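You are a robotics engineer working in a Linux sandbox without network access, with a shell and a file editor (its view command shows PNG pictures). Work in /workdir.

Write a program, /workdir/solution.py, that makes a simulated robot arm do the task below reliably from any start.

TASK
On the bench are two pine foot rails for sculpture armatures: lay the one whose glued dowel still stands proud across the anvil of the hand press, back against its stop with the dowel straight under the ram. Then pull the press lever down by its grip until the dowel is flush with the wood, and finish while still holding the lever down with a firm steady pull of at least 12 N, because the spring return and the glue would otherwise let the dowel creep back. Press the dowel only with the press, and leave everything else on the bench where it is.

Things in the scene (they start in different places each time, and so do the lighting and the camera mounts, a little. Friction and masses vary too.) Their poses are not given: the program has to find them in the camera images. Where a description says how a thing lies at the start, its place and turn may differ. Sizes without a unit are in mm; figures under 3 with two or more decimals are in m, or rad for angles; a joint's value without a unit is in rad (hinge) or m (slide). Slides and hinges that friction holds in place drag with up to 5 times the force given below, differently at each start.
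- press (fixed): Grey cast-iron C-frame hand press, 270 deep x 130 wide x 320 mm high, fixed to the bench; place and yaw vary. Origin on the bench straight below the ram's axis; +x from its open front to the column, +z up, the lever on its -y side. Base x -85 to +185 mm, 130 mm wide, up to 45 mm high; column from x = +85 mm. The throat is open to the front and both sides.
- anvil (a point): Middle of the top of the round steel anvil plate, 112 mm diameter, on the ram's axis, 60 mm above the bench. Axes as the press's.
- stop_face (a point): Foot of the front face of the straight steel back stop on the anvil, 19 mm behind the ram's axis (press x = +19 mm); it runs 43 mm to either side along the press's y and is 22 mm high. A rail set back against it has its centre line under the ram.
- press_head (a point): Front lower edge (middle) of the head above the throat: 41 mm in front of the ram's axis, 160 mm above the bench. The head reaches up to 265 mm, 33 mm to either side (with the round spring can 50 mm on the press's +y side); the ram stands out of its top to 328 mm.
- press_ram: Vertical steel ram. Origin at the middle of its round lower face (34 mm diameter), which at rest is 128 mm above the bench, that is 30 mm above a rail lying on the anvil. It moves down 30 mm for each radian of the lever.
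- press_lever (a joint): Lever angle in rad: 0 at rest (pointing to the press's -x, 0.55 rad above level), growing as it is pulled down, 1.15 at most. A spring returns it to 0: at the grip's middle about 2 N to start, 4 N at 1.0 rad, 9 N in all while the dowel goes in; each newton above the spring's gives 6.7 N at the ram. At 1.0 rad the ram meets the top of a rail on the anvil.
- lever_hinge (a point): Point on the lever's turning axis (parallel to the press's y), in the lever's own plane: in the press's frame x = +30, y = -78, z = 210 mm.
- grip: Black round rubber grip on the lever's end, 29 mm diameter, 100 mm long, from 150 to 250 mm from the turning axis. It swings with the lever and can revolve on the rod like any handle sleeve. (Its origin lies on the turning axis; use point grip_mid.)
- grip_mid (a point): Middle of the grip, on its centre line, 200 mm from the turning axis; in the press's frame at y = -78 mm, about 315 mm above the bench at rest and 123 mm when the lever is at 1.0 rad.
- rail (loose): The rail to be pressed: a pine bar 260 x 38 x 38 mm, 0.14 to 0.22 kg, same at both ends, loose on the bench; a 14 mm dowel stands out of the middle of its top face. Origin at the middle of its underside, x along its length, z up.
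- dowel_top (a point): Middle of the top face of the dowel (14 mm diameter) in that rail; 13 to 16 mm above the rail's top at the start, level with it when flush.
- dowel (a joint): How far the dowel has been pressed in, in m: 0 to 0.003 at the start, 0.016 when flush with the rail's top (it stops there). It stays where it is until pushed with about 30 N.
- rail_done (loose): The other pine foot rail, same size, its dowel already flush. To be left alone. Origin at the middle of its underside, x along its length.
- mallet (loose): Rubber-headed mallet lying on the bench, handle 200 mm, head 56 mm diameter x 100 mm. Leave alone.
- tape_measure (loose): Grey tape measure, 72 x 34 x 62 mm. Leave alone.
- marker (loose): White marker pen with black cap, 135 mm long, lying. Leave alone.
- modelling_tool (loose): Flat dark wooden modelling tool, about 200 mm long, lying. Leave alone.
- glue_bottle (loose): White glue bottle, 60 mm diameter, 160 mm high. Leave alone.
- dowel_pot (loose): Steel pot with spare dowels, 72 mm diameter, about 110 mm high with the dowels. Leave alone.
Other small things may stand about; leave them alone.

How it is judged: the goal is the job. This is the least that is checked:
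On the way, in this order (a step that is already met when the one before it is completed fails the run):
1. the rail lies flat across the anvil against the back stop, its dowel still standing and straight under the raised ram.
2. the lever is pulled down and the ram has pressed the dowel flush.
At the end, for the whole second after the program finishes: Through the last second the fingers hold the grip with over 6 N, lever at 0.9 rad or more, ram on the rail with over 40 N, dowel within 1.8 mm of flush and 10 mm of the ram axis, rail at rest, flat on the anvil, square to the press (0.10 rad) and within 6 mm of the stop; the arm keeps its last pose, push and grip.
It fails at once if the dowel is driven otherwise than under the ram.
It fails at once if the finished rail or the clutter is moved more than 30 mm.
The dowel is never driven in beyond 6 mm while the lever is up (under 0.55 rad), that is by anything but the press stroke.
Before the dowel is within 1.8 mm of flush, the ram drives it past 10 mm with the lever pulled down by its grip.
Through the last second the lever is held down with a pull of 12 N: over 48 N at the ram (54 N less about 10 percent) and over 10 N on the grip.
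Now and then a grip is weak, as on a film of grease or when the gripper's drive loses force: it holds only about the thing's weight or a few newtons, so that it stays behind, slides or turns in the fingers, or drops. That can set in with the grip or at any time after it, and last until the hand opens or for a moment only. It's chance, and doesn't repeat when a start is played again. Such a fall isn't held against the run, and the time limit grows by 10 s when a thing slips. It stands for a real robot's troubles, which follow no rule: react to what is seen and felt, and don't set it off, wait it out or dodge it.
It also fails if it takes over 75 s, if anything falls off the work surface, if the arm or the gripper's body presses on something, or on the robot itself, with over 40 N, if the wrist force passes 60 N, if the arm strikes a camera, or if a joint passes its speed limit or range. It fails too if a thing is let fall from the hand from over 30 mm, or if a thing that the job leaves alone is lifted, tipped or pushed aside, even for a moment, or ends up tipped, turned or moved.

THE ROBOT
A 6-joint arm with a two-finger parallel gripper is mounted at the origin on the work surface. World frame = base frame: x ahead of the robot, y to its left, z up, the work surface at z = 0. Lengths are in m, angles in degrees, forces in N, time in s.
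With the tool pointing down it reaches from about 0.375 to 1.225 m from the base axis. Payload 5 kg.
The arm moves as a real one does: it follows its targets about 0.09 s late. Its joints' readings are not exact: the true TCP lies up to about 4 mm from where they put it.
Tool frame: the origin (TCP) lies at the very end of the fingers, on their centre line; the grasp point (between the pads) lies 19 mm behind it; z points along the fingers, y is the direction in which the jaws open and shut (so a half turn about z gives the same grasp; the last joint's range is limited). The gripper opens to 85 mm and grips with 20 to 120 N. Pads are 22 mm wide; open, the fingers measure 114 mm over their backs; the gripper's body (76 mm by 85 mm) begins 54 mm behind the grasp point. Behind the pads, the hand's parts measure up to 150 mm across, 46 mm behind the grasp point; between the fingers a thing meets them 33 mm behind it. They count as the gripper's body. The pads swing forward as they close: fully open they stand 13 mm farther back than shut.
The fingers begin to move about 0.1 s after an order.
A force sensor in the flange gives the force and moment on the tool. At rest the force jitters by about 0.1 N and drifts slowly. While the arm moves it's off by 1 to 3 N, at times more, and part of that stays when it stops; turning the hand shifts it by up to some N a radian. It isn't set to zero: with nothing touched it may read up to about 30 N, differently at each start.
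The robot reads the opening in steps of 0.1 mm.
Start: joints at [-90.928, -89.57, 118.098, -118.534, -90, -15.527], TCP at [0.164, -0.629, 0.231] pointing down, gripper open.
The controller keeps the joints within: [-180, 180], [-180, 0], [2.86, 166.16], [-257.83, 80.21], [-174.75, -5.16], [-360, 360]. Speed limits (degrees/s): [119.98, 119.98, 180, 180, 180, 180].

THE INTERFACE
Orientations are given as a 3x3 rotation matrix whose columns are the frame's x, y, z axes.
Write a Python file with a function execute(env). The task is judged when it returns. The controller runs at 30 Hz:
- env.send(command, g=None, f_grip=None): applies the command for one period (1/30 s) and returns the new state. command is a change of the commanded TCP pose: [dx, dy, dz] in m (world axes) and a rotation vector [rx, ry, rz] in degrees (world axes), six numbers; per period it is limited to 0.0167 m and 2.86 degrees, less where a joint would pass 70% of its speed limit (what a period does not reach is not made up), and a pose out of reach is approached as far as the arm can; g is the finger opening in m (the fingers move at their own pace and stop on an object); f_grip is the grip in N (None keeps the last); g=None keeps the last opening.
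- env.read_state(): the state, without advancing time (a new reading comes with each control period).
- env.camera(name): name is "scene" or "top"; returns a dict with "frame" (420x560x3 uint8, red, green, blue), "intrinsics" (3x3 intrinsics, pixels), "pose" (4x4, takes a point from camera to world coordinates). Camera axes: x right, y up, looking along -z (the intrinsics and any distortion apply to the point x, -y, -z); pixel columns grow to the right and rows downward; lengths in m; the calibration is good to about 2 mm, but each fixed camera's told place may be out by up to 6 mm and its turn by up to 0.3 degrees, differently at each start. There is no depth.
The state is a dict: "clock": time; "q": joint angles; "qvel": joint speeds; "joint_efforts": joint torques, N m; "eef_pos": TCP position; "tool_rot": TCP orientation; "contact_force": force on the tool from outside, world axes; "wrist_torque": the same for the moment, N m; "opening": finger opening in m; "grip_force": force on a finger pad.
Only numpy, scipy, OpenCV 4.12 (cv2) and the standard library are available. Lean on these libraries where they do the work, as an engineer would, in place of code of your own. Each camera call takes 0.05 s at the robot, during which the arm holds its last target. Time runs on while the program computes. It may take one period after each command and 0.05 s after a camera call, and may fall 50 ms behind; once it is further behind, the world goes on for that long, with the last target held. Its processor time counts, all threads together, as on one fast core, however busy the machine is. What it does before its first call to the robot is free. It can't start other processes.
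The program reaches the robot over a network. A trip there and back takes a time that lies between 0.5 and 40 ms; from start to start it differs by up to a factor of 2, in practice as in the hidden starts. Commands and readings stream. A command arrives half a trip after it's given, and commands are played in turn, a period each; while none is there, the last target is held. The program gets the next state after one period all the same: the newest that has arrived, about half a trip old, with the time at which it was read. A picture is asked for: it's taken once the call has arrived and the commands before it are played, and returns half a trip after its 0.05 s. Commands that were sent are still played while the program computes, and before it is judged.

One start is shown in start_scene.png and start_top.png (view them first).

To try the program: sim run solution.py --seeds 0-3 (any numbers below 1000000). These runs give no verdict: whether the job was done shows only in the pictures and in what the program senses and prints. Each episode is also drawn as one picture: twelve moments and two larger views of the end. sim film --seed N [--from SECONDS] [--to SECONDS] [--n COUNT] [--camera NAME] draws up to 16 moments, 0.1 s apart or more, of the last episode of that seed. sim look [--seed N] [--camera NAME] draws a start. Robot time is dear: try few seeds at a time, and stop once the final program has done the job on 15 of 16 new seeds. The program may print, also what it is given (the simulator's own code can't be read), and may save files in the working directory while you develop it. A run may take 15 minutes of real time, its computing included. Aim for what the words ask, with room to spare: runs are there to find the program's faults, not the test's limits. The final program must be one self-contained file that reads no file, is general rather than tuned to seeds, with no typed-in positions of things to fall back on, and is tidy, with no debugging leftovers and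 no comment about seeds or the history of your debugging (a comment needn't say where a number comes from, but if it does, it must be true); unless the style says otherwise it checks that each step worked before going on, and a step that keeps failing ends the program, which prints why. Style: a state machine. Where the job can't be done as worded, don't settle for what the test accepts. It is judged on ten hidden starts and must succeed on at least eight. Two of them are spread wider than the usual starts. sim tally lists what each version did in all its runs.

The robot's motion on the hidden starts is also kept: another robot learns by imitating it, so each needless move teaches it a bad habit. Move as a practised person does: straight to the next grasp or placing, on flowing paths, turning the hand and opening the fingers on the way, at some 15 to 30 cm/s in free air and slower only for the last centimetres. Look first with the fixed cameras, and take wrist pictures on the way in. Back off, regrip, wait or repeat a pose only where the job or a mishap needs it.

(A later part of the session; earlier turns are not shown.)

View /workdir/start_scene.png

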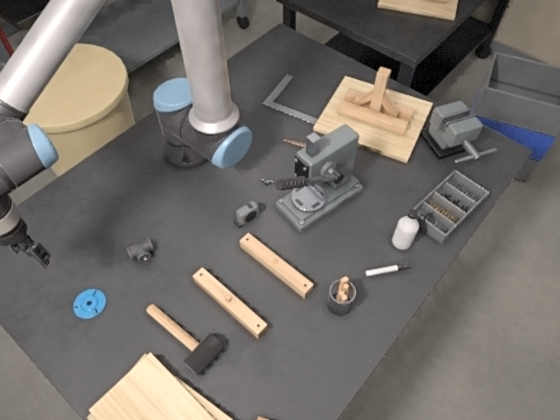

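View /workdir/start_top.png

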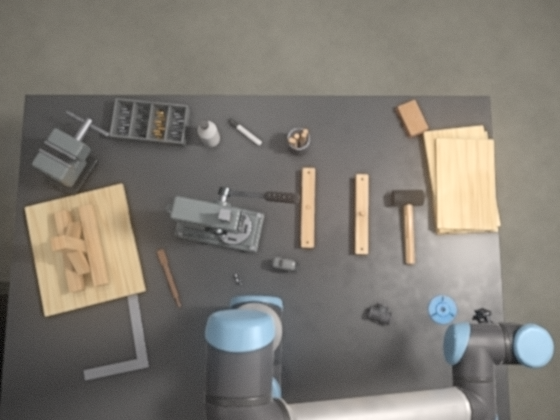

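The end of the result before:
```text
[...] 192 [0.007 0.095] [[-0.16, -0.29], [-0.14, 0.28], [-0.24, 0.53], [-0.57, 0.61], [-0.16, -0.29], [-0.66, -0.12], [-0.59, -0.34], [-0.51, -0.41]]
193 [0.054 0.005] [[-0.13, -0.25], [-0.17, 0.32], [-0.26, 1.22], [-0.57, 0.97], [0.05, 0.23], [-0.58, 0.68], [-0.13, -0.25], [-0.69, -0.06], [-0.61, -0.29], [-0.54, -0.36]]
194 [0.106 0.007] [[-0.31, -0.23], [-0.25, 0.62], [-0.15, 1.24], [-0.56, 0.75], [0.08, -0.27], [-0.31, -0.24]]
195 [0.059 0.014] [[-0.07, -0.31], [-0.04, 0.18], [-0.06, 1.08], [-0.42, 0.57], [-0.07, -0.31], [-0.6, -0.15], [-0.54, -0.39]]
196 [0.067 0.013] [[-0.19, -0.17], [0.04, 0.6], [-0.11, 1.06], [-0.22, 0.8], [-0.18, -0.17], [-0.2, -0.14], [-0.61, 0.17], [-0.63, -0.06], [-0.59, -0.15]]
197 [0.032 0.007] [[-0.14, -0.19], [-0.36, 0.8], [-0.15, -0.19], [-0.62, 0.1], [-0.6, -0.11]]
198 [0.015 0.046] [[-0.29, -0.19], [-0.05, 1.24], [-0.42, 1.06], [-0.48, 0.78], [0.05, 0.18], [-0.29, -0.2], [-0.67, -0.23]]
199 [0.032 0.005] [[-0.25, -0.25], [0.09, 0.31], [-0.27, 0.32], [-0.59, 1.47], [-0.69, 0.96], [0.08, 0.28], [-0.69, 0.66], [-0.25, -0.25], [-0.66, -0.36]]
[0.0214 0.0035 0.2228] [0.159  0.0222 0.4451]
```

```bash
cd /workdir; python3 - <<'E'
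s=open('vis.py').read()
s=s[:s.index("def find_pots")]+'''def find_pots(views, press, rails):
    """Places where a small bunch of wood may be the spare dowels standing in their pot."""
    places = []
    for i, view in enumerate(views):
        mask = view.wood()
        for rail in rails:
            paint_box(mask, view, rail[i], (-0.14, -0.029, 0), (0.14, 0.029, 0.045), 0)
        paint_box(mask, view, press[i], (-0.06, -0.06, 0.0), (0.19, 0.06, 0.34), 0)
        _, _, stats, centres = cv2.connectedComponentsWithStats(cv2.dilate(mask, np.ones((3, 3), np.uint8)))
        places.append([view.on_plane(c, 0.095) for (_, _, w, h, area), c in zip(stats[1:], centres[1:])
                       if area > 80 and max(w, h) < 38])
    agreed = [(a + b) / 2 for a in places[0] for b in places[1] if np.linalg.norm(a - b) < 0.04]
    near = [p for p in agreed if np.linalg.norm(p - press[0, :3]) < 0.55]
    return np.reshape(near or places[0] + places[1], (-1, 3))
'''
open('vis.py','w').write(s)
E
cat > ctl0.py <<'E'

DT=1/30
class Arm:
    def __init__(self, env):
        self.env=env; self.state=env.read_state()
        self.pos=np.array(self.state["eef_pos"],float); self.rot=Rotation.from_matrix(self.state["tool_rot"])
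    def step(self,pos=None,rot=None,g=None,f=None):
        move=np.zeros(3) if pos is None else pos-self.pos
        turn=np.zeros(3) if rot is None else (rot*self.rot.inv()).as_rotvec(degrees=True)
        move*=min(1,0.015/(np.linalg.norm(move)+1e-12)); turn*=min(1,2.7/(np.linalg.norm(turn)+1e-12))
        self.pos=self.pos+move; self.rot=Rotation.from_rotvec(turn,degrees=True)*self.rot
        self.state=self.env.send(np.r_[move,turn],g,f)
    @property
    def force(self): return np.array(self.state["contact_force"])
    def path(self,legs,blend=0.1):
        ts,ps,rs=[0.],[self.pos],[self.rot]
        for p,r,v in legs:
            ts.append(ts[-1]+max(np.linalg.norm(p-ps[-1])/v,(r*rs[-1].inv()).magnitude()/1.25,DT)); ps.append(p); rs.append(r)
        t=np.clip(np.arange(-2.5*blend,ts[-1]+2.5*blend+2*DT,DT),0,ts[-1])
        P=np.stack([np.interp(t,ts,c) for c in np.transpose(ps)],1)
        W=(Slerp(ts,Rotation.concatenate(rs))(t)*self.rot.inv()).as_rotvec()
        P,W=(gaussian_filter1d(a,blend/DT,axis=0,mode='nearest',truncate=2.5) for a in (P,W))
        return list(zip(P,Rotation.from_rotvec(W)*self.rot))
    def go(self,legs,g=None,f=None):
        for p,r in self.path(legs): self.step(p,r,g,f)
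    def wait(self,n,g=None,f=None):
        for _ in range(n): self.step(g=g,f=f)
    def touch(self,d,v,F,dist):
        f0=self.force
        for _ in range(int(dist/v/DT)):
            self.step(self.pos+d*v*DT)
            if (f0-self.force)@d>F: return
def execute(env):
    cv2.setNumThreads(1)
    V=[View(env.camera('top')),View(env.camera('scene'))]
    P=find_press(*V);F=find_rails(V);k=np.argmax([dowel_relief(V[1],f[1]) for f in F])
    press=P.mean(0);rail=F[k].mean(0);print(press,rail)
    a=Arm(env);t=np.radians(7)
    H=np.array([[np.cos(t),0,np.sin(t)],[0,-1,0],[np.sin(t),0,-np.cos(t)]]);h=np.array([-.1,0,.028])+.019*H[:,2]
    hand=lambda pose:(to_world(pose,h),Rotation.from_matrix(axes(pose)@H))
    p,r=hand(rail)
    env.mark('approach')
    a.go([(p+UP*.11,r,.28),(p+UP*.05,r,.18),(p,r,.07)],g=.060,f=60)
    env.mark('close');a.wait(20,g=0.,f=80);env.mark('lift')
    at=lambda x,y,z:hand(np.r_[to_world(press,(x,y,z)),press[3]-np.pi/2,0])
    a.go([(p+UP*.085,r,.15),(*at(-.11,0,.085),.22),(*at(-.04,0,.067),.12),(*at(-.012,0,.067),.05)])
    env.mark('stop');X=axes(press)[:,0];a.wait(5)
    a.touch(X,.015,4,.025);env.mark('touched');a.wait(8);print('stop at',to_body(press,a.state['eef_pos']))
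    env.camera('top');env.camera('scene')
    a.step(a.pos-X*.002);a.wait(8);env.mark('down')
    a.touch(-UP,.015,4,.02);env.mark('touched');a.wait(8);print('anvil at',to_body(press,a.state['eef_pos']))
    env.mark('open');a.wait(10,g=.064);env.mark('leave')
    def lever(th,d=0):
        u,n=lever_axes(th);y=np.array([0,1.,0])
        return to_world(press,HINGE+.2*u+(d-.017)*n),Rotation.from_matrix(axes(press)@np.stack([np.cross(y,-n),y,-n],1))
    p,r=lever(0);W=lambda *x:to_world(press,x)
    mid=Slerp([0,1],Rotation.concatenate([a.rot,r]))
    a.go([(W(0,.105,.125),a.rot,.15),(W(-.09,.11,.22),mid(.2),.28),(W(-.115,.01,.365),mid(.85),.28),(lever(0,.07)[0],r,.25),(p,r,.10)])
    env.mark('close');a.wait(3)
    for g in np.arange(.06,.02,-.002): a.step(g=g,f=40)
    a.wait(8,g=0);a.wait(8,f=100);env.camera('top');env.camera('scene');env.mark('pull')
    f0=a.force;off=np.zeros(3);th=0
    while th<1.08:
        u,n=(axes(press)@e for e in lever_axes(th));f=a.force-f0
        th+=(.5 if th<.88 else .08)*DT
        side=f-(f@n)*n;off+=side*.001*DT
        p,r=lever(th);a.step(p+off,r)
        if f@n>(33 if th<.88 else 25):break
    print(th,off);env.mark('hold');a.wait(45);env.camera('top');env.camera('scene')
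E
cat > logwrap.py <<'E'

import pickle as _pk
class _Log:
    def __init__(s,env): s.e=env;s.log=[];s.shots=[];s.marks=[]
    def read_state(s): return s.e.read_state()
    def send(s,c,g=None,f_grip=None):
        st=s.e.send(c,g,f_grip);s.log.append((np.array(c),g,f_grip,st));return st
    def camera(s,n):
        c=s.e.camera(n);s.shots.append((len(s.log),n,c));return c
    def mark(s,m): s.marks.append((len(s.log),m))
_execute=execute
def execute(env):
    global _L
    L=_L=_Log(env)
    try: _execute(L)
    finally:
        k='%d'%(abs(L.shots[0][2]['pose'][0,3]*1e6));print('KEY',k)
        _pk.dump((L.log,L.shots,L.marks),open('/workdir/logs/%s.pkl'%k,'wb'))
E
mkdir -p logs; cat > runit.sh <<'E'
sim run $1 --seeds $2 > run.log; python3 - <<'F'
import re,os
t=open('run.log').read();print(re.sub(r' *KEY \d+\n','',t))
for s,k in re.findall(r'seed (\d+):.*?KEY (\d+)',t,re.S): os.rename(f'logs/{k}.pkl',f'logs/s{s}.pkl')
F
E
cat > show.py <<'E'
import sys,pickle,numpy as np
log,shots,marks=pickle.load(open(f'logs/s{sys.argv[1]}.pkl','rb'))
a,b,st=(list(map(float,sys.argv[2:]))+[0,99,1][len(sys.argv)-2:])
f0=log[0][3]['contact_force'];t0=log[0][3]['wrist_torque'];M={}
for i,m in marks:M[i]=M.get(i,'')+' '+m
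c=log[0][3]['eef_pos'].copy()
fm=lambda v,f:' '.join(f%x for x in v)
for i,(cmd,g,f,s) in enumerate(log):
    c+=cmd[:3]
    if a<=s['clock']<=b and (i%st==0 or i in M): print('%5.2f'%s['clock'],fm(s['eef_pos']*1e3,'%6.1f'),'|',fm((c-s['eef_pos'])*1e3,'%5.1f'),'|',fm(s['contact_force']-f0,'%5.1f'),'|',fm(s['wrist_torque']-t0,'%5.2f'),'| %4.1f %3.0f'%(s['opening']*1e3,s['grip_force']),M.get(i,''))
E
cat vis.py ctl0.py logwrap.py > dev.py; bash runit.sh dev.py 5; python3 show.py 5 0 99 2
```

```text
seed 5: ran (21.91 s, 0.23 s of it while the program computed)
  peaks (forces smoothed over 0.04 s; joint_speed as a share of its limit): {'wrist_N': 51.37, 'joint_speed': 0.48}
  printed:
    [ 5.14395191e-01  2.91439941e-02 -8.32667268e-17  1.45771831e+00
      0.00000000e+00] [ 0.57377879 -0.19720154  0.         -0.13795705  0.        ]
    stop at [0.00143014 0.09791174 0.07602925]
    anvil at [0.00027305 0.09664406 0.06954058]
    1.0353333333333352 [-0.00242472  0.00182115 -0.00021202]
seed 5 drawn, picture: /workdir/pics/film_17_5.png
1 run

 0.39  163.8 -629.0  231.4 |   0.0   0.0  -0.0 |   0.0   0.0   0.0 |  0.00  0.00  0.00 | 85.4   0  approach
 0.46  163.9 -629.0  231.4 |   0.1   0.2  -0.0 |   0.3  -0.2   0.1 | -0.01 -0.00  0.01 | 85.4   0 
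 0.53  163.9 -628.9  231.3 |   0.8   1.2  -0.3 |   0.3  -0.3  -0.3 | -0.03  0.02  0.01 | 81.0   0 
 0.59  164.3 -628.4  231.2 |   2.6   3.7  -0.9 |  -0.4  -0.7  -0.3 | -0.08  0.06  0.02 | 72.1   0 
 0.66  165.7 -626.4  230.7 |   5.8   8.2  -2.1 |  -0.1  -1.8   0.2 | -0.19  0.07 -0.01 | 62.7   0 
 0.72  168.9 -621.9  229.5 |   9.9  14.0  -3.5 |  -0.8  -2.1   0.2 | -0.21  0.13  0.00 | 60.0   0 
 0.79  174.5 -614.0  227.6 |  13.4  19.2  -4.8 |  -0.5  -1.3  -0.1 | -0.23  0.12  0.00 | 60.0   0 
 0.86  182.5 -602.8  224.7 |  15.6  22.4  -5.6 |   0.4  -1.0  -0.6 | -0.13  0.09  0.01 | 60.0   0 
 0.93  192.0 -589.3  221.3 |  16.6  23.8  -6.0 |  -1.0  -1.0   1.3 | -0.07  0.05  0.02 | 60.0   0 
 0.99  202.1 -574.8  217.6 |  16.9  24.2  -6.0 |  -2.0   0.5   1.5 | -0.03  0.05  0.05 | 60.0   0 
 1.06  212.6 -559.9  213.9 |  16.9  24.3  -6.1 |  -2.2   0.4  -0.2 | -0.00  0.06  0.06 | 60.0   0 
 1.12  223.2 -544.9  210.2 |  16.9  24.3  -6.1 |  -1.2  -0.6   1.4 | -0.01  0.08  0.08 | 60.0   0 
 1.19  233.7 -529.9  206.4 |  16.9  24.2  -6.1 |  -1.9   0.1   0.8 | -0.01  0.08  0.09 | 60.0   0 
 1.26  244.2 -515.0  202.6 |  16.9  24.3  -6.1 |  -1.8  -0.3   0.2 | -0.01  0.09  0.10 | 60.0   0 
 1.32  254.7 -500.0  198.9 |  16.9  24.2  -6.1 |  -1.3   0.3  -0.3 | -0.02  0.10  0.11 | 60.0   0 
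 1.39  265.3 -485.0  195.0 |  16.9  24.2  -6.1 |  -0.4  -2.4   0.1 | -0.02  0.11  0.12 | 60.0   0 
 1.46  275.8 -470.1  191.3 |  16.9  24.2  -6.1 |  -0.0  -1.6  -0.1 | -0.05  0.14  0.13 | 60.0   0 
 1.52  286.3 -455.2  187.6 |  16.9  24.3  -6.1 |  -1.1  -1.5  -0.8 | -0.04  0.14  0.15 | 60.0   0 
 1.59  296.8 -440.2  183.8 |  16.9  24.3  -6.1 |  -0.9  -0.1  -0.1 | -0.01  0.16  0.16 | 60.0   0 
 1.66  307.3 -425.3  180.0 |  16.9  24.3  -6.1 |  -1.1  -0.1  -0.4 | -0.04  0.17  0.18 | 60.0   0 
 1.73  317.9 -410.3  176.2 |  16.8  24.3  -6.1 |  -1.2  -1.8   0.2 | -0.03  0.19  0.20 | 60.0   0 
 1.79  328.4 -395.4  172.5 |  16.9  24.3  -6.1 |  -2.5  -3.4  -0.3 | -0.05  0.21  0.23 | 60.0   0 
 1.86  338.9 -380.4  168.7 |  16.9  24.3  -6.1 |  -1.4  -1.5  -0.1 | -0.07  0.20  0.22 | 60.0   0 
 1.93  349.4 -365.5  164.9 |  16.9  24.3  -6.1 |  -1.6  -1.2  -0.2 | -0.07  0.22  0.24 | 60.0   0 
 1.99  360.0 -350.5  161.2 |  16.8  24.3  -6.1 |  -1.4  -1.6   1.0 | -0.07  0.23  0.25 | 60.0   0 
 2.06  370.5 -335.6  157.4 |  16.8  24.3  -6.1 |  -0.8  -1.8   0.6 | -0.10  0.24  0.27 | 60.0   0 
 2.12  381.0 -320.6  153.6 |  16.9  24.3  -6.1 |  -1.1  -1.4   0.5 | -0.10  0.26  0.28 | 60.0   0 
 2.19  391.5 -305.7  149.8 |  16.9  24.3  -6.1 |  -2.0  -1.8  -0.4 | -0.10  0.27  0.32 | 60.0   0 
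 2.26  402.1 -290.8  146.1 |  16.8  24.4  -6.1 |  -2.5  -2.4  -0.5 | -0.11  0.25  0.31 | 60.0   0 
 2.33  412.5 -275.8  142.3 |  16.9  24.3  -6.1 |  -3.0  -3.1  -0.9 | -0.13  0.29  0.34 | 60.0   0 
 2.39  423.0 -260.8  138.5 |  16.9  24.3  -6.1 |  -3.4  -3.2  -0.2 | -0.14  0.30  0.35 | 60.0   0 
 2.46  433.6 -245.9  134.8 |  16.6  24.0  -6.3 |  -3.2  -3.3   0.6 | -0.14  0.30  0.37 | 60.0   0 
 2.52  444.0 -231.1  130.9 |  15.8  22.8  -6.9 |  -2.0  -3.2  -0.7 | -0.15  0.30  0.38 | 60.0   0 
 2.59  453.9 -216.9  126.8 |  13.8  19.9  -8.6 |  -1.7  -2.0   1.0 | -0.09  0.28  0.41 | 60.0   0 
 2.66  462.8 -204.4  121.7 |  10.3  14.9 -11.3 |  -1.2  -1.3   0.5 | -0.04  0.20  0.42 | 60.0   0 
 2.73  469.6 -194.7  115.1 |   6.1   9.1 -14.6 |  -1.5  -1.0   0.7 | -0.02  0.21  0.45 | 60.0   0 
 2.79  473.9 -188.5  106.4 |   2.9   4.3 -17.0 |  -1.1  -1.6   0.8 | -0.02  0.24  0.45 | 60.0   0 
 2.86  476.0 -185.4   96.2 |   0.9   1.6 -17.9 |  -2.4  -2.0  -0.0 | -0.09  0.28  0.44 | 60.0   0 
 2.92  476.9 -184.2   85.2 |   0.2   0.4 -17.1 |  -0.8  -2.9  -0.1 | -0.12  0.29  0.41 | 60.0   0 
 2.99  477.0 -183.8   74.4 |   0.0   0.0 -14.7 |  -2.0  -3.4   0.1 | -0.16  0.33  0.42 | 60.0   0 
 3.06  477.0 -183.7   65.0 |   0.0  -0.1 -11.8 |  -2.0  -3.0  -0.9 | -0.18  0.32  0.42 | 60.0   0 
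 3.12  477.0 -183.7   57.3 |   0.0  -0.0  -9.5 |  -2.1  -3.5  -0.3 | -0.18  0.33  0.43 | 60.0   0 
 3.19  476.9 -183.7   51.1 |   0.1  -0.1  -8.1 |  -2.0  -3.5   0.0 | -0.20  0.34  0.43 | 60.0   0 
 3.26  477.0 -183.7   45.9 |   0.1  -0.1  -7.6 |  -2.9  -2.5   0.5 | -0.16  0.36  0.43 | 60.0   0 
 3.33  477.0 -183.7   41.1 |   0.1  -0.0  -7.5 |  -2.6  -2.8   0.6 | -0.17  0.34  0.42 | 60.0   0 
 3.39  477.0 -183.7   36.4 |  -0.0  -0.0  -7.5 |  -2.1  -3.0  -0.1 | -0.19  0.33  0.43 | 60.0   0 
 3.46  477.0 -183.8   31.8 |  -0.0  -0.0  -7.5 |  -3.0  -2.9  -0.5 | -0.19  0.32  0.43 | 60.0   0 
 3.52  477.1 -183.8   27.2 |  -0.0   0.0  -7.3 |  -2.2  -2.5  -0.6 | -0.17  0.34  0.42 | 60.0   0 
 3.59  477.0 -183.8   22.6 |  -0.0   0.0  -6.8 |  -2.8  -2.4  -0.4 | -0.18  0.33  0.43 | 60.0   0 
 3.66  477.0 -183.7   18.2 |   0.0  -0.0  -5.7 |  -2.4  -2.5  -0.9 | -0.18  0.32  0.41 | 60.0   0 
 3.73  477.0 -183.7   14.5 |   0.0  -0.0  -4.0 |  -1.7  -2.4  -0.7 | -0.17  0.33  0.42 | 60.0   0 
 3.79  477.0 -183.7   11.9 |   0.1  -0.0  -2.3 |  -1.8  -3.3  -0.8 | -0.19  0.33  0.42 | 60.0   0 
 3.86  476.9 -183.7   10.2 |   0.1  -0.0  -1.0 |  -2.1  -3.0  -0.6 | -0.17  0.35  0.42 | 60.0   0 
 3.92  477.0 -183.7    9.4 |   0.1  -0.0  -0.3 |  -2.5  -2.8  -0.4 | -0.18  0.35  0.42 | 60.0   0 
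 3.99  477.0 -183.7    9.2 |   0.1  -0.0   0.0 |  -2.4  -2.6   0.0 | -0.17  0.34  0.43 | 60.0   0  close
 4.06  477.0 -183.7    9.1 |   0.0  -0.1   0.1 |  -2.3  -2.8   0.1 | -0.18  0.34  0.42 | 60.0   0 
 4.12  477.0 -183.8    9.1 |  -0.0   0.0   0.0 |  -2.2  -2.7  -0.1 | -0.18  0.33  0.43 | 55.3   0 
 4.19  477.0 -183.8    9.1 |   0.0   0.0   0.1 |  -2.4  -2.8  -0.0 | -0.18  0.34  0.43 | 45.5   0 
 4.26  477.2 -183.9    9.3 |  -0.1   0.1  -0.1 |   0.7  -4.6   4.6 | -0.62 -0.08  0.32 | 36.9  80 
 4.33  477.3 -184.1    9.4 |  -0.3   0.3  -0.3 |  -1.7  -2.8   4.7 | -0.31  0.11  0.41 | 36.9  81 
 4.39  477.3 -184.1    9.4 |  -0.3   0.3  -0.3 |  -1.9  -2.6   4.7 | -0.29  0.12  0.41 | 36.9  80 
 4.46  477.3 -184.0    9.4 |  -0.3   0.3  -0.3 |  -1.9  -2.6   4.7 | -0.27  0.13  0.42 | 36.9  80 
 4.53  477.3 -184.0    9.4 |  -0.3   0.2  -0.2 |  -1.9  -2.9   4.9 | -0.28  0.11  0.41 | 36.9  80 
 4.59  477.3 -184.0    9.4 |  -0.3   0.3  -0.2 |  -1.6  -2.8   4.6 | -0.29  0.12  0.41 | 36.9  80 
 4.66  477.3 -184.0    9.4 |  -0.3   0.3  -0.2 |  -1.8  -2.7   4.9 | -0.29  0.12  0.42 | 36.9  80  lift
 4.72  477.3 -184.1    9.4 |  -0.3   0.3  -0.1 |  -1.4  -3.2   3.7 | -0.35  0.03  0.42 | 36.9  81 
 4.79  477.3 -184.0    9.4 |  -0.2   0.2   0.6 |  -1.5  -3.3   1.1 | -0.33  0.15  0.41 | 36.9  80 
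 4.86  477.0 -183.8    9.6 |  -0.0  -0.0   2.5 |  -2.2  -2.4  -1.5 | -0.18  0.42  0.41 | 36.9  80 
 4.92  476.8 -183.6   10.8 |   0.2  -0.2   5.7 |  -2.5  -2.4  -3.0 | -0.14  0.57  0.43 | 36.9  80 
 4.99  476.8 -183.6   13.7 |   0.3  -0.2   9.6 |  -2.8  -2.6  -3.3 | -0.15  0.57  0.43 | 36.9  80 
 5.06  476.7 -183.5   19.0 |   0.3  -0.2  13.0 |  -2.1  -2.0  -3.0 | -0.14  0.54  0.42 | 36.9  80 
 5.12  476.7 -183.5   26.5 |   0.3  -0.2  15.2 |  -1.5  -2.2  -2.5 | -0.16  0.56  0.42 | 36.9  80 
 5.19  476.8 -183.6   35.6 |   0.2  -0.1  16.1 |  -1.6  -2.5  -2.3 | -0.14  0.56  0.44 | 36.9  80 
 5.26  476.9 -183.7   45.3 |   0.1  -0.0  16.3 |  -1.6  -2.6  -2.3 | -0.16  0.52  0.42 | 36.9  80 
 5.33  476.9 -183.7   55.2 |  -0.2   0.4  16.0 |  -1.3  -2.5  -2.3 | -0.19  0.51  0.42 | 36.9  80 
 5.39  476.8 -183.4   65.1 |  -1.1   1.7  14.9 |  -1.6  -2.3  -3.2 | -0.20  0.51  0.41 | 36.9  80 
 5.46  476.3 -182.6   74.5 |  -3.0   4.8  12.4 |  -1.6  -2.7  -2.7 | -0.28  0.46  0.40 | 36.9  80 
 5.53  474.7 -180.1   82.5 |  -5.9   9.3   8.8 |  -1.1  -3.7  -1.6 | -0.32  0.41  0.40 | 36.9  80 
 5.59  471.6 -175.0   88.4 |  -8.9  14.0   4.9 |  -0.4  -3.8  -1.7 | -0.37  0.38  0.39 | 36.9  80 
 5.66  466.5 -166.9   91.9 | -11.1  17.5   2.1 |  -2.0  -4.1  -1.9 | -0.32  0.43  0.40 | 36.9  80 
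 5.72  459.9 -156.5   93.5 | -12.2  19.3   0.6 |  -1.2  -2.0  -1.2 | -0.23  0.48  0.39 | 36.9  80 
 5.79  452.5 -144.7   94.0 | -12.5  19.9   0.2 |  -1.8  -3.4  -1.3 | -0.22  0.53  0.44 | 36.9  80 
 5.86  444.7 -132.4   94.1 | -12.6  20.0   0.0 |  -2.0  -3.2  -0.8 | -0.16  0.53  0.43 | 36.9  80 
 5.92  436.9 -119.9   94.1 | -12.4  19.9   0.0 |  -2.6  -3.3  -1.8 | -0.18  0.54  0.43 | 36.9  80 
 5.99  429.2 -107.5   94.1 | -11.6  19.4  -0.1 |  -2.3  -3.2  -1.2 | -0.16  0.55  0.42 | 36.9  80 
 6.06  421.8  -95.3   93.9 |  -9.9  18.4  -0.5 |  -2.1  -3.2  -1.8 | -0.17  0.56  0.42 | 36.9  80 
 6.12  415.5  -83.7   93.6 |  -6.9  16.9  -1.2 |  -2.8  -1.9  -2.1 | -0.12  0.63  0.43 | 36.9  80 
 6.19  410.8  -73.0   92.8 |  -3.5  15.0  -1.9 |  -3.0  -3.3  -2.0 | -0.10  0.65  0.44 | 36.9  80 
 6.26  408.2  -63.4   91.6 |  -0.9  13.6  -2.5 |  -3.0  -2.3  -2.2 | -0.13  0.64  0.44 | 36.9  80 
 6.33  407.4  -54.8   90.1 |   0.6  12.8  -2.9 |  -3.6  -2.6  -1.7 | -0.14  0.61  0.44 | 36.9  80 
 6.39  407.6  -46.8   88.2 |   1.3  12.5  -3.0 |  -2.7  -2.5  -2.2 | -0.16  0.58  0.44 | 36.9  80 
 6.46  408.2  -39.0   86.2 |   1.5  12.4  -3.0 |  -1.8  -3.1  -2.4 | -0.17  0.53  0.42 | 36.9  80 
 6.53  409.1  -31.4   84.3 |   1.5  12.3  -3.0 |  -1.8  -3.4  -2.7 | -0.19  0.54  0.43 | 36.9  80 
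 6.59  410.0  -23.7   82.3 |   1.5  12.0  -2.9 |  -2.3  -2.6  -1.9 | -0.19  0.53  0.44 | 36.9  80 
 6.66  410.8  -16.2   80.4 |   1.4  11.1  -2.5 |  -0.8  -2.8  -1.4 | -0.17  0.51  0.44 | 36.9  80 
 6.72  411.6   -9.2   78.7 |   1.2   9.6  -1.8 |  -2.6  -3.4  -1.3 | -0.14  0.55  0.45 | 36.9  80 
 6.79  412.2   -3.1   77.4 |   1.1   7.9  -1.0 |  -2.5  -3.0  -2.7 | -0.13  0.52  0.46 | 36.9  80 
 6.86  412.8    2.0   76.6 |   1.0   6.5  -0.3 |  -2.1  -2.0  -2.8 | -0.12  0.55  0.46 | 36.9  80 
 6.92  413.3    6.3   76.2 |   0.9   5.7   0.0 |  -2.3  -2.7  -2.6 | -0.15  0.55  0.45 | 36.9  80 
 6.99  413.7    9.9   76.0 |   0.8   5.4   0.1 |  -2.1  -2.5  -2.4 | -0.16  0.55  0.44 | 36.9  80 
 7.06  414.1   13.3   76.0 |   0.7   5.3   0.1 |  -2.3  -2.9  -1.8 | -0.18  0.54  0.43 | 36.9  80 
 7.12  414.5   16.6   76.0 |   0.8   5.1   0.2 |  -2.5  -3.4  -1.7 | -0.17  0.52  0.43 | 36.9  80 
 7.19  414.9   19.8   76.0 |   0.7   4.6   0.2 |  -2.4  -2.8  -1.6 | -0.18  0.54  0.44 | 36.9  80 
 7.26  415.2   22.7   76.0 |   0.6   3.7   0.2 |  -2.2  -3.4  -1.9 | -0.16  0.54  0.44 | 36.9  80 
 7.33  415.5   25.2   76.0 |   0.4   2.4   0.2 |  -2.3  -2.8  -1.6 | -0.15  0.55  0.45 | 36.9  80 
 7.39  415.7   26.8   76.0 |   0.3   1.3   0.1 |  -1.8  -3.2  -2.4 | -0.15  0.52  0.43 | 36.9  80 
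 7.46  415.7   27.8   76.0 |   0.2   0.5   0.2 |  -2.1  -3.0  -2.1 | -0.14  0.54  0.44 | 36.9  80 
 7.53  415.8   28.2   76.0 |   0.2   0.1   0.2 |  -2.4  -2.9  -1.9 | -0.16  0.54  0.42 | 36.9  80 
 7.59  415.8   28.3   76.0 |   0.2  -0.0   0.2 |  -2.2  -2.9  -2.1 | -0.18  0.53  0.44 | 36.9  80  stop
 7.66  415.8   28.3   76.0 |   0.2  -0.1   0.2 |  -2.2  -2.9  -2.0 | -0.17  0.55  0.43 | 36.9  80 
 7.72  415.8   28.3   76.0 |   0.2  -0.1   0.2 |  -2.4  -3.0  -2.3 | -0.18  0.55  0.43 | 36.9  80 
 7.79  415.8   28.4   76.0 |   0.3   0.9   0.2 |  -2.4  -3.3  -1.8 | -0.21  0.55  0.42 | 36.9  80 
 7.86  415.9   28.8   76.0 |   0.3   1.4   0.2 |  -2.2  -3.2  -2.3 | -0.22  0.53  0.44 | 36.9  80 
 7.92  416.0   29.7   76.0 |   0.3   1.5   0.2 |  -2.2  -3.2  -2.2 | -0.19  0.55  0.44 | 36.9  80 
 7.99  416.1   30.7   76.0 |   0.3   1.6   0.1 |  -2.0  -2.9  -2.1 | -0.18  0.54  0.42 | 36.9  80 
 8.06  416.2   31.7   76.0 |   0.3   1.5   0.2 |  -2.0  -2.6  -1.9 | -0.19  0.53  0.43 | 36.9  80 
 8.12  416.3   32.6   76.0 |   0.3   1.6   0.1 |  -2.1  -2.8  -2.2 | -0.16  0.56  0.44 | 36.9  80 
 8.19  416.4   33.6   76.0 |   0.3   1.6   0.2 |  -2.1  -3.0  -1.9 | -0.18  0.55  0.43 | 36.9  80 
 8.26  416.5   34.7   76.0 |   0.4   1.5   0.2 |  -2.1  -2.5  -2.0 | -0.17  0.54  0.44 | 36.9  80 
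 8.32  416.6   35.6   76.0 |   0.4   1.6   0.2 |  -2.1  -2.8  -1.8 | -0.17  0.54  0.43 | 36.9  80 
 8.39  416.8   36.6   76.0 |   0.3   1.6   0.2 |  -1.8  -3.1  -2.3 | -0.19  0.51  0.43 | 36.9  80 
 8.46  416.9   37.6   76.0 |   0.4   1.6   0.2 |  -2.0  -2.7  -2.4 | -0.16  0.53  0.45 | 36.9  80 
 8.53  417.0   38.6   76.0 |   0.3   1.6   0.1 |  -2.0  -3.0  -2.1 | -0.17  0.53  0.43 | 36.9  80 
 8.59  417.1   39.6   76.0 |   0.4   1.5   0.2 |  -2.0  -2.5  -1.9 | -0.17  0.53  0.42 | 36.9  80 
 8.66  417.2   40.6   76.0 |   0.4   1.5   0.2 |  -2.2  -2.8  -2.1 | -0.16  0.54  0.43 | 36.9  80 
 8.72  417.2   41.3   76.0 |   0.4   1.4   0.2 |  -7.0 -16.8  -1.4 | -4.13  1.97 -0.87 | 36.9  80  touched
 8.79  417.2   41.6   76.0 |   0.4   1.1   0.2 | -10.2 -23.8  -0.6 | -6.14  2.74 -1.55 | 36.9  81 
 8.86  417.2   41.6   76.0 |   0.4   1.0   0.1 | -10.0 -24.9  -1.2 | -6.47  2.61 -1.67 | 36.9  81 
 8.93  417.3   41.6   76.1 |   0.3   1.0   0.1 | -10.5 -25.2  -0.9 | -6.49  2.79 -1.67 | 36.9  81 
 9.14  417.3   41.6   76.0 |   0.1  -1.0   0.1 | -10.4 -24.9  -0.9 | -6.38  2.78 -1.64 | 36.9  81 
 9.21  417.3   41.1   76.1 |   0.1  -0.4   0.1 |  -4.3 -12.5  -2.4 | -2.90  1.18 -0.48 | 36.9  81 
 9.28  417.3   40.8   76.0 |   0.1  -0.1   0.1 |  -2.2  -4.9  -2.0 | -0.69  0.57  0.26 | 36.8  81 
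 9.34  417.2   40.7   76.0 |   0.1  -0.0   0.2 |  -2.1  -3.6  -1.7 | -0.35  0.53  0.37 | 36.8  81 
 9.41  417.3   40.7   76.0 |   0.1  -0.0   0.2 |  -2.1  -3.7  -1.7 | -0.35  0.52  0.38 | 36.8  81 
 9.44  417.3   40.7   76.0 |   0.1   0.0  -0.4 |  -2.1  -3.6  -1.6 | -0.37  0.51  0.37 | 36.8  81  down
 9.47  417.2   40.7   76.0 |   0.1  -0.0  -0.8 |  -2.6  -3.8  -1.3 | -0.38  0.58  0.36 | 36.8  81 
 9.54  417.3   40.7   75.5 |   0.1   0.0  -1.4 |  -2.3  -3.9  -1.5 | -0.38  0.54  0.37 | 36.8  81 
 9.61  417.3   40.7   74.6 |   0.1  -0.0  -1.5 |  -2.2  -3.6  -0.9 | -0.38  0.55  0.35 | 36.8  81 
 9.68  417.3   40.7   73.7 |   0.1  -0.0  -1.5 |  -2.1  -3.4  -1.4 | -0.39  0.54  0.35 | 36.8  81 
 9.74  417.2   40.7   72.6 |   0.1  -0.0  -1.5 |  -1.8  -3.8  -1.6 | -0.40  0.54  0.34 | 36.8  81 
 9.81  417.3   40.7   71.7 |   0.1  -0.0  -1.5 |  -2.3  -3.4  -1.3 | -0.38  0.54  0.33 | 36.8  81 
 9.88  417.2   40.7   70.7 |   0.1  -0.0  -1.5 |  -2.6  -3.4  -1.1 | -0.40  0.50  0.36 | 36.8  81 
 9.94  417.5   40.6   69.8 |  -0.1   0.1  -1.2 |  -5.3  -2.3  10.5 | -0.17  0.39  0.43 | 36.9  82  touched
10.01  418.1   40.4   69.6 |  -0.7   0.3  -0.9 |  -6.7  -2.0  17.0 | -0.10  0.32  0.46 | 36.9  83 
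10.07  418.4   40.4   69.5 |  -1.0   0.3  -0.9 |  -7.1  -2.2  18.2 | -0.09  0.32  0.46 | 36.9  83 
10.14  418.4   40.3   69.6 |  -1.0   0.3  -0.9 |  -7.6  -1.8  18.3 | -0.06  0.50  0.46 | 36.9  83 
< truncated lines 158-161 >
...  0 
10.47  417.4   40.7   68.7 |  -0.0  -0.0  -0.0 |  -2.2  -2.6  -0.2 | -0.17  0.32  0.42 | 61.1   0 
10.54  417.4   40.7   68.6 |  -0.0  -0.0   0.0 |  -2.1  -2.5  -0.2 | -0.18  0.31  0.43 | 63.9   0  leave
10.61  417.4   40.7   68.6 |   0.0  -0.0   0.2 |  -2.2  -2.6  -0.5 | -0.18  0.32  0.43 | 63.9   0 
10.68  417.4   40.7   68.7 |  -0.1  -0.0   0.8 |  -2.2  -2.7  -0.4 | -0.18  0.32  0.43 | 63.9   0 
10.74  417.3   40.7   69.1 |  -0.3   0.0   2.5 |  -2.1  -2.5  -0.7 | -0.18  0.33  0.43 | 63.9   0 
10.81  417.1   40.7   70.3 |  -0.6  -0.0   5.5 |  -1.8  -2.4  -1.1 | -0.19  0.32  0.43 | 63.9   0 
10.88  416.6   40.7   73.3 |  -1.0   0.0   9.4 |  -2.1  -3.0  -1.5 | -0.21  0.30  0.43 | 63.9   0 
10.94  415.9   40.8   78.5 |  -1.4  -0.0  12.9 |  -1.8  -3.0  -1.6 | -0.19  0.29  0.41 | 63.9   0 
11.01  414.9   40.8   85.9 |  -1.7  -0.3  15.1 |  -2.1  -2.7  -1.0 | -0.21  0.31  0.42 | 63.9   0 
11.07  413.9   40.6   95.0 |  -2.1  -1.4  16.3 |  -1.4  -1.8  -0.6 | -0.18  0.30  0.42 | 63.9   0 
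11.14  412.7   39.9  104.9 |  -2.4  -4.0  17.3 |  -1.1  -1.5  -0.9 | -0.13  0.31  0.43 | 63.9   0 
11.21  411.3   37.7  115.4 |  -2.7  -8.3  18.5 |  -1.7  -2.2  -1.3 | -0.09  0.29  0.43 | 63.9   0 
11.28  409.7   33.0  126.7 |  -3.1 -13.2  19.9 |  -2.2  -0.6  -1.9 | -0.03  0.32  0.44 | 63.9   0 
11.34  407.9   25.3  138.8 |  -3.4 -17.1  21.0 |  -2.1  -1.7  -0.8 | -0.01  0.34  0.42 | 63.9   0 
11.41  406.0   15.1  151.7 |  -3.6 -19.2  21.6 |  -2.1  -1.6  -0.4 | -0.04  0.35  0.38 | 63.9   0 
11.47  403.9    3.3  165.0 |  -3.5 -19.9  21.8 |  -3.4  -1.4  -0.2 | -0.03  0.38  0.37 | 63.9   0 
11.54  401.9   -9.0  178.5 |  -2.6 -19.3  21.7 |  -2.3  -2.9  -0.4 | -0.03  0.39  0.32 | 63.9   0 
11.61  400.3  -21.0  191.8 |  -0.6 -17.4  21.3 |  -1.6  -1.1  -0.2 | -0.02  0.45  0.29 | 63.9   0 
11.68  399.9  -32.0  205.1 |   2.8 -14.0  20.6 |  -2.6  -2.6  -0.2 | -0.04  0.48  0.27 | 63.9   0 
11.74  401.3  -41.1  217.9 |   6.6 -10.2  19.7 |  -2.9  -2.8  -2.1 | -0.03  0.56  0.25 | 63.9   0 
11.81  405.0  -47.8  230.2 |   9.7  -7.1  19.1 |  -3.8  -2.2  -0.9 |  0.07  0.54  0.21 | 63.9   0 
11.88  410.7  -52.7  242.1 |  11.5  -5.4  18.8 |  -2.3  -2.5   0.2 |  0.22  0.52  0.19 | 63.9   0 
11.94  417.5  -56.2  253.7 |  12.3  -4.7  18.7 |  -1.7  -0.1  -0.9 |  0.35  0.48  0.18 | 63.9   0 
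12.01  424.9  -59.2  265.2 |  12.5  -4.5  18.7 |  -1.8   0.1  -1.3 |  0.46  0.47  0.17 | 63.9   0 
12.07  432.5  -62.1  276.7 |  12.6  -4.5  18.7 |  -1.9   1.9  -2.1 |  0.54  0.45  0.16 | 63.9   0 
12.14  440.2  -65.0  288.2 |  12.6  -4.5  18.7 |  -1.7   1.5  -0.1 |  0.62  0.43  0.12 | 63.9   0 
12.21  447.9  -67.8  299.7 |  12.6  -4.6  18.7 |  -0.5   0.6  -0.2 |  0.72  0.35  0.10 | 63.9   0 
12.28  455.5  -70.7  311.2 |  12.6  -4.6  18.7 |  -0.3   1.9  -1.8 |  0.75  0.35  0.08 | 63.9   0 
12.34  463.2  -73.5  322.7 |  13.0  -4.5  18.1 |  -1.5   2.1  -0.7 |  0.88  0.32  0.07 | 63.9   0 
12.41  471.1  -76.3  333.9 |  14.1  -4.4  16.5 |  -0.2   1.9  -0.6 |  0.97  0.26  0.07 | 63.9   0 
12.47  479.7  -79.0  344.3 |  16.4  -4.0  13.1 |   0.4   2.6  -1.1 |  1.00  0.23  0.06 | 63.9   0 
12.54  489.6  -81.6  353.0 |  19.7  -3.5   8.2 |  -0.1   1.4  -1.7 |  1.02  0.21  0.04 | 64.1   0 
12.61  501.4  -83.8  358.9 |  22.8  -3.0   3.4 |  -0.8   2.7  -1.2 |  1.08  0.18  0.04 | 64.1   0 
12.68  515.3  -85.7  361.7 |  24.6  -2.7   0.1 |   0.4   1.9  -1.6 |  1.13  0.09  0.07 | 64.1   0 
12.74  530.3  -87.4  362.3 |  24.1  -2.7  -1.9 |   1.4   2.8  -1.9 |  1.19 -0.01  0.12 | 64.1   0 
12.81  545.3  -89.0  361.5 |  20.7  -3.1  -3.4 |   2.2   2.5  -2.1 |  1.23 -0.12  0.18 | 64.1   0 
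12.88  558.6  -90.9  359.6 |  14.8  -3.7  -5.1 |   2.5   2.7  -2.6 |  1.28 -0.24  0.23 | 64.1   0 
12.94  568.6  -93.2  356.7 |   8.3  -4.4  -6.8 |   3.1   2.0  -2.0 |  1.26 -0.32  0.24 | 64.1   0 
13.01  574.5  -96.0  352.6 |   3.3  -5.0  -8.1 |   2.0   2.1  -1.8 |  1.30 -0.29  0.23 | 64.1   0 
13.07  577.1  -99.0  347.7 |   0.6  -5.4  -8.7 |   2.5   2.5  -1.8 |  1.30 -0.25  0.19 | 64.1   0 
13.14  577.8 -102.3  342.4 |  -0.4  -5.6  -9.1 |   1.7   2.8  -2.2 |  1.31 -0.18  0.16 | 64.1   0 
13.21  577.6 -105.7  336.8 |  -0.7  -5.6  -9.2 |   1.6   2.5  -2.9 |  1.29 -0.18  0.15 | 64.1   0 
13.28  577.3 -109.2  331.0 |  -0.7  -5.6  -9.1 |   1.6   2.2  -2.6 |  1.28 -0.17  0.14 | 64.1   0 
13.34  576.8 -112.6  325.4 |  -0.7  -5.6  -9.1 |   1.7   2.7  -2.1 |  1.29 -0.16  0.13 | 64.1   0 
13.41  576.4 -116.1  319.8 |  -0.7  -5.3  -8.8 |   1.4   2.5  -1.9 |  1.31 -0.15  0.15 | 64.1   0 
13.47  576.0 -119.4  314.2 |  -0.6  -4.9  -7.9 |   1.7   2.4  -1.4 |  1.29 -0.18  0.14 | 64.1   0 
13.54  575.6 -122.5  309.2 |  -0.4  -3.8  -6.2 |   1.3   2.1  -2.0 |  1.29 -0.15  0.14 | 64.1   0 
13.61  575.3 -124.9  305.1 |  -0.2  -2.5  -3.9 |   1.6   2.4  -2.3 |  1.29 -0.17  0.14 | 64.1   0 
13.68  575.1 -126.6  302.3 |  -0.0  -1.3  -1.9 |   1.4   1.7  -2.7 |  1.29 -0.15  0.14 | 64.1   0 
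13.74  575.0 -127.5  300.7 |   0.1  -0.5  -0.6 |   1.9   1.7  -2.5 |  1.29 -0.16  0.15 | 64.1   0 
13.81  575.0 -127.9  300.2 |   0.0  -0.1  -0.1 |   2.1   2.1  -2.4 |  1.32 -0.18  0.16 | 64.1   0 
13.88  575.0 -128.1  300.0 |   0.0  -0.0   0.0 |   1.8   2.1  -2.3 |  1.30 -0.18  0.14 | 64.1   0  close
13.94  575.0 -128.0  300.0 |   0.0  -0.0   0.1 |   1.8   2.3  -2.2 |  1.31 -0.17  0.16 | 64.1   0 
14.01  575.0 -128.1  300.1 |  -0.0   0.0   0.0 |   1.9   2.3  -1.9 |  1.30 -0.18  0.15 | 64.1   0 
14.07  575.0 -128.1  300.0 |   0.0   0.0   0.1 |   1.9   2.2  -2.0 |  1.31 -0.18  0.15 | 63.5   0 
14.14  575.0 -128.1  300.0 |   0.0   0.0   0.0 |   1.7   2.3  -2.1 |  1.30 -0.18  0.14 | 57.6   0 
14.21  575.1 -128.1  300.0 |  -0.0  -0.0   0.0 |   1.8   2.3  -2.0 |  1.30 -0.17  0.15 | 53.6   0 
14.28  575.0 -128.1  300.0 |   0.0  -0.0   0.1 |   1.8   2.1  -2.2 |  1.30 -0.18  0.15 | 49.6   0 
14.34  575.0 -128.1  300.0 |   0.0  -0.0   0.1 |   1.9   2.4  -2.2 |  1.30 -0.17  0.15 | 45.7   0 
14.41  575.0 -128.1  300.0 |   0.0  -0.0   0.1 |   2.0   2.3  -2.1 |  1.30 -0.17  0.15 | 41.6   0 
14.47  575.1 -128.1  300.1 |  -0.0  -0.0   0.0 |   5.2   2.3  -1.7 |  1.20 -0.98  0.67 | 37.6   2 
14.54  575.8 -128.0  300.5 |  -0.7  -0.1  -0.4 |  28.1   2.1  -7.2 |  2.07 -6.21  3.95 | 33.8  13 
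14.61  576.7 -128.0  301.1 |  -1.7  -0.1  -1.0 |  48.4   4.3 -11.0 |  2.95 -10.91  6.80 | 30.0  23 
14.68  577.5 -127.8  301.5 |  -2.4  -0.3  -1.4 |  52.1   4.1 -13.7 |  3.33 -11.79  7.44 | 27.8  43 
14.74  577.5 -127.8  301.4 |  -2.4  -0.3  -1.3 |  51.6   4.4 -12.7 |  3.21 -11.66  7.36 | 27.8  43 
14.81  577.5 -127.8  301.5 |  -2.4  -0.3  -1.4 |  51.3   4.2 -12.5 |  3.18 -11.62  7.33 | 27.8  43 
14.88  577.5 -127.8  301.4 |  -2.5  -0.3  -1.3 |  51.4   4.4 -12.5 |  3.17 -11.61  7.34 | 27.8  43 
14.94  577.6 -127.8  301.5 |  -2.5  -0.3  -1.5 |  49.8   7.2 -10.3 |  3.56 -11.23  7.20 | 26.7 105 
15.01  577.5 -127.8  301.6 |  -2.5  -0.3  -1.5 |  50.4   6.6 -10.0 |  3.42 -11.36  7.27 | 26.7 105 
15.07  577.5 -127.8  301.6 |  -2.5  -0.3  -1.5 |  50.4   6.3 -10.1 |  3.40 -11.36  7.25 | 26.7 105 
15.14  577.5 -127.8  301.5 |  -2.5  -0.3  -1.5 |  50.5   6.3 -10.3 |  3.40 -11.37  7.27 | 26.7 105 
15.32  577.5 -127.8  301.6 |  -2.7  -1.7  -4.5 |  50.4   6.5 -10.1 |  3.40 -11.36  7.26 | 26.7 105  pull
15.35  577.6 -127.8  301.4 |  -2.8  -3.1  -7.4 |  50.2   9.7  -7.2 |  3.52 -11.25  7.19 | 26.7 105 
15.42  577.5 -129.1  298.6 |  -3.2  -4.4 -10.7 |  47.8   9.5  -5.7 |  3.32 -10.69  6.63 | 26.7 105 
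15.48  577.2 -131.5  293.3 |  -3.4  -4.5 -11.6 |  47.7   9.3  -5.5 |  3.19 -11.02  6.37 | 26.7 105 
15.55  576.9 -134.1  287.3 |  -3.5  -4.1 -11.9 |  49.8  10.5  -6.3 |  3.52 -11.73  6.26 | 26.7 105 
15.62  576.5 -136.4  281.1 |  -3.4  -3.7 -12.2 |  51.8  11.6  -6.5 |  3.72 -12.35  6.05 | 26.7 105 
15.68  576.3 -138.6  274.9 |  -3.3  -3.2 -12.4 |  51.9  10.1  -5.5 |  3.47 -12.52  5.64 | 26.7 105 
15.75  576.1 -140.5  268.5 |  -3.2  -2.8 -12.6 |  50.0   9.8  -4.2 |  3.02 -12.26  5.08 | 26.7 105 
15.82  576.0 -142.2  262.1 |  -3.3  -2.4 -12.7 |  49.0   7.8  -2.9 |  2.64 -11.99  4.54 | 26.7 105 
15.88  575.8 -143.8  255.6 |  -3.4  -2.1 -12.8 |  48.1   7.9  -2.1 |  2.47 -12.02  4.10 | 26.7 105 
15.95  575.7 -145.1  249.1 |  -3.6  -1.8 -12.9 |  48.2   9.2  -2.2 |  2.67 -12.30  3.74 | 26.7 105 
16.02  575.5 -146.3  242.5 |  -3.6  -1.3 -13.0 |  50.0   9.9  -1.5 |  2.85 -12.74  3.38 | 26.7 105 
16.08  575.4 -147.2  236.0 |  -3.6  -0.8 -13.2 |  51.6   9.9  -0.4 |  2.81 -13.13  2.99 | 26.7 105 
16.15  575.3 -147.8  229.4 |  -3.5  -0.4 -13.3 |  50.9   8.3   0.4 |  2.49 -13.14  2.52 | 26.7 105 
16.22  575.2 -148.3  222.8 |  -3.5   0.0 -13.4 |  49.6   7.8   0.5 |  2.20 -12.87  2.06 | 26.7 105 
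16.28  575.3 -148.6  216.2 |  -3.6   0.4 -13.4 |  48.9   7.3   1.3 |  1.97 -12.70  1.61 | 26.7 105 
16.35  575.2 -148.6  209.5 |  -3.6   0.8 -13.4 |  48.4   7.2   2.6 |  1.89 -12.75  1.16 | 26.7 105 
16.42  575.2 -148.4  202.8 |  -3.6   1.3 -13.4 |  49.4   6.7   2.7 |  1.89 -12.93  0.72 | 26.7 105 
16.48  575.2 -148.0  196.2 |  -3.6   1.7 -13.4 |  50.2   6.9   3.1 |  1.78 -13.07  0.26 | 26.7 105 
16.55  575.3 -147.4  189.5 |  -3.6   2.2 -13.4 |  49.3   6.1   2.8 |  1.61 -13.03 -0.16 | 26.7 105 
16.62  575.5 -146.6  183.2 |  -3.8   2.7 -13.6 |  46.7   6.5   7.9 |  1.69 -12.29 -0.56 | 26.7 105 
16.68  575.5 -145.5  176.6 |  -3.9   3.3 -13.6 |  47.3   4.4   9.2 |  1.30 -12.37 -1.02 | 26.7 105 
16.75  575.6 -144.3  170.2 |  -4.0   3.7 -13.6 |  47.5   2.7   9.6 |  0.85 -12.61 -1.50 | 26.7 105 
16.82  575.7 -142.9  163.8 |  -4.0   4.2 -13.6 |  48.3   2.0  10.0 |  0.67 -12.80 -1.98 | 26.7 105 
16.88  575.9 -141.2  157.4 |  -4.1   4.6 -13.6 |  50.3   1.5   9.2 |  0.59 -12.97 -2.51 | 26.7 106 
16.95  576.0 -139.3  151.0 |  -3.9   5.0 -13.5 |  50.0   0.7  10.2 |  0.51 -12.94 -2.98 | 26.7 106 
17.02  576.3 -137.3  144.7 |  -3.9   5.5 -13.4 |  49.8   0.9  11.4 |  0.44 -12.69 -3.40 | 26.7 105 
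17.08  576.5 -134.9  138.4 |  -3.9   4.8 -10.6 |  49.2  -0.5  11.4 |  0.29 -12.37 -3.79 | 26.7 105 
17.15  576.7 -132.8  133.1 |  -4.0   3.1  -6.3 |  52.0  -0.7   9.5 |  0.43 -12.88 -4.36 | 26.7 105 
17.22  576.8 -131.8  130.8 |  -4.0   2.6  -4.9 |  50.4   0.6  10.5 |  0.70 -12.54 -4.38 | 26.7 105 
17.28  577.0 -131.3  129.6 |  -4.1   2.7  -4.7 |  48.0  -1.1  11.0 |  0.24 -12.00 -4.31 | 26.7 105 
17.35  577.0 -130.8  128.6 |  -4.2   2.6  -4.7 |  46.9  -3.1  10.2 | -0.31 -11.74 -4.31 | 26.7 105 
17.42  577.0 -130.4  127.7 |  -4.4   2.5  -4.8 |  47.3  -3.6  10.3 | -0.41 -11.84 -4.46 | 26.7 105 
17.48  577.0 -130.0  126.7 |  -4.4   2.5  -4.8 |  48.9  -2.6  10.3 | -0.03 -12.16 -4.64 | 26.7 105 
17.55  577.0 -129.6  125.8 |  -4.4   2.5  -4.9 |  50.0  -1.0  11.6 |  0.41 -12.46 -4.85 | 26.7 105 
17.62  577.1 -129.2  124.9 |  -4.3   2.6  -4.8 |  50.1  -0.2  11.3 |  0.57 -12.51 -4.94 | 26.7 106 
17.68  577.1 -128.7  123.9 |  -4.3   2.7  -4.8 |  49.8  -1.4  10.7 |  0.29 -12.38 -4.98 | 26.7 106 
17.75  577.2 -128.2  122.9 |  -4.3   2.7  -4.8 |  50.0  -2.6   9.8 | -0.10 -12.25 -5.01 | 26.7 106 
17.82  577.3 -127.8  122.0 |  -4.3   2.7  -4.8 |  48.9  -3.3  10.3 | -0.25 -12.11 -5.04 | 26.7 105 
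17.88  577.3 -127.3  121.0 |  -4.3   2.7  -4.8 |  49.2  -3.3  10.5 | -0.13 -12.06 -5.11 | 26.7 105 
17.95  577.4 -126.8  120.1 |  -4.3   2.7  -4.8 |  49.6  -2.4  11.0 |  0.15 -12.10 -5.17 | 26.7 105 
18.02  577.4 -126.3  119.1 |  -4.3   2.7  -4.7 |  49.9  -1.7  11.6 |  0.27 -12.09 -5.25 | 26.7 105 
18.08  577.5 -125.9  118.1 |  -4.3   2.9  -4.7 |  49.7  -2.4  11.3 |  0.14 -12.01 -5.31 | 26.7 105 
18.15  577.5 -125.3  117.2 |  -4.3   2.8  -4.7 |  48.6  -3.8  11.1 | -0.18 -11.90 -5.36 | 26.7 105 
18.22  577.6 -124.8  116.3 |  -4.3   2.8  -4.7 |  48.0  -4.5  10.9 | -0.33 -11.81 -5.39 | 26.7 105 
18.28  577.6 -124.3  115.3 |  -4.4   2.8  -4.7 |  48.7  -3.7  10.7 | -0.24 -11.86 -5.49 | 26.7 105 
18.35  577.7 -123.9  114.4 |  -4.4   2.9  -4.7 |  49.5  -2.6  11.6 |  0.00 -11.95 -5.60 | 26.7 105 
18.42  577.7 -123.3  113.4 |  -4.3   2.9  -4.7 |  49.9  -3.0  11.7 |  0.05 -12.01 -5.72 | 26.7 105 
18.48  577.8 -122.8  112.5 |  -4.3   3.0  -4.7 |  50.2  -4.4  11.1 | -0.18 -11.92 -5.78 | 26.7 105 
18.55  577.8 -122.3  111.6 |  -4.3   3.0  -4.7 |  49.6  -4.3  10.6 | -0.35 -11.80 -5.81 | 26.7 105 
18.62  577.9 -121.8  110.7 |  -4.3   3.0  -4.7 |  48.6  -4.1  11.4 | -0.29 -11.67 -5.81 | 26.7 105 
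18.68  578.0 -121.2  109.7 |  -4.4   3.0  -4.6 |  48.3  -4.1  11.1 | -0.19 -11.62 -5.87 | 26.7 105 
18.75  578.0 -120.7  108.8 |  -4.4   3.0  -4.6 |  49.1  -4.3  11.0 | -0.17 -11.65 -5.99 | 26.7 105 
18.82  578.1 -120.1  107.9 |  -4.4   3.0  -4.6 |  49.3  -4.2  11.1 | -0.23 -11.70 -6.08 | 26.7 105 
18.88  578.1 -119.6  107.0 |  -4.3   3.1  -4.6 |  49.2  -4.6  11.4 | -0.27 -11.67 -6.16 | 26.7 105 
18.95  578.2 -119.1  106.1 |  -4.5   3.2  -4.6 |  46.1  -6.0  19.0 |  0.27 -11.00 -5.83 | 26.7 106 
18.98  578.3 -118.9  105.8 |  -4.6   3.0  -4.3 |  43.2  -6.8  24.1 |  0.71 -10.37 -5.48 | 26.7 107  hold
19.02  578.4 -118.8  105.5 |  -4.6   2.9  -4.1 |  40.7  -7.0  28.3 |  1.15 -9.88 -5.21 | 26.7 107 
19.08  578.6 -118.7  105.3 |  -4.8   2.7  -3.8 |  37.9  -7.8  32.3 |  1.61 -9.32 -4.90 | 26.7 108 
19.15  578.6 -118.6  105.3 |  -4.8   2.7  -3.8 |  37.5  -7.8  32.3 |  1.53 -9.23 -4.85 | 26.7 108 
19.22  578.6 -118.6  105.3 |  -4.8   2.7  -3.8 |  37.7  -7.9  32.2 |  1.46 -9.21 -4.87 | 26.7 108 
19.28  578.6 -118.7  105.3 |  -4.8   2.8  -3.8 |  37.6  -7.8  32.0 |  1.41 -9.22 -4.88 | 26.7 108 
19.35  578.6 -118.6  105.3 |  -4.8   2.7  -3.8 |  37.8  -8.0  31.9 |  1.40 -9.23 -4.88 | 26.7 108 
19.42  578.6 -118.6  105.3 |  -4.8   2.7  -3.8 |  37.6  -8.1  32.1 |  1.39 -9.23 -4.88 | 26.7 108 
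19.48  578.6 -118.7  105.3 |  -4.8   2.8  -3.9 |  37.8  -8.0  32.1 |  1.39 -9.23 -4.88 | 26.7 108 
19.55  578.6 -118.6  105.3 |  -4.8   2.7  -3.8 |  37.7  -8.2  31.9 |  1.40 -9.22 -4.88 | 26.7 108 
19.62  578.6 -118.6  105.3 |  -4.8   2.7  -3.8 |  37.5  -7.8  31.9 |  1.39 -9.24 -4.88 | 26.7 108 
19.68  578.6 -118.7  105.3 |  -4.8   2.7  -3.9 |  37.7  -8.0  32.0 |  1.39 -9.24 -4.89 | 26.7 108 
19.75  578.6 -118.6  105.3 |  -4.8   2.7  -3.8 |  37.8  -8.1  32.0 |  1.39 -9.24 -4.88 | 26.7 108 
19.82  578.6 -118.6  105.3 |  -4.8   2.7  -3.9 |  37.8  -8.2  32.0 |  1.38 -9.23 -4.88 | 26.7 108 
19.88  578.6 -118.6  105.3 |  -4.8   2.7  -3.9 |  37.8  -8.1  31.8 |  1.40 -9.24 -4.88 | 26.7 108 
19.95  578.6 -118.6  105.3 |  -4.8   2.7  -3.8 |  37.8  -8.3  31.9 |  1.40 -9.24 -4.88 | 26.7 108 
20.02  578.6 -118.7  105.3 |  -4.8   2.7  -3.9 |  37.8  -8.4  31.9 |  1.39 -9.23 -4.88 | 26.7 108 
20.08  578.6 -118.7  105.3 |  -4.8   2.7  -3.8 |  37.9  -8.3  31.8 |  1.40 -9.24 -4.89 | 26.7 108 
20.15  578.6 -118.7  105.3 |  -4.8   2.7  -3.9 |  37.6  -8.2  32.0 |  1.40 -9.24 -4.88 | 26.7 108 
20.22  578.6 -118.6  105.3 |  -4.8   2.7  -3.9 |  37.8  -8.0  32.0 |  1.40 -9.23 -4.88 | 26.7 108 
20.28  578.6 -118.6  105.3 |  -4.8   2.7  -3.8 |  37.5  -8.2  31.9 |  1.39 -9.23 -4.89 | 26.7 108 
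20.35  578.6 -118.6  105.3 |  -4.8   2.7  -3.8 |  37.6  -8.1  31.9 |  1.39 -9.23 -4.89 | 26.7 108 
20.42  578.6 -118.6  105.3 |  -4.8   2.7  -3.9 |  37.6  -8.4  31.9 |  1.40 -9.22 -4.89 | 26.7 108
```

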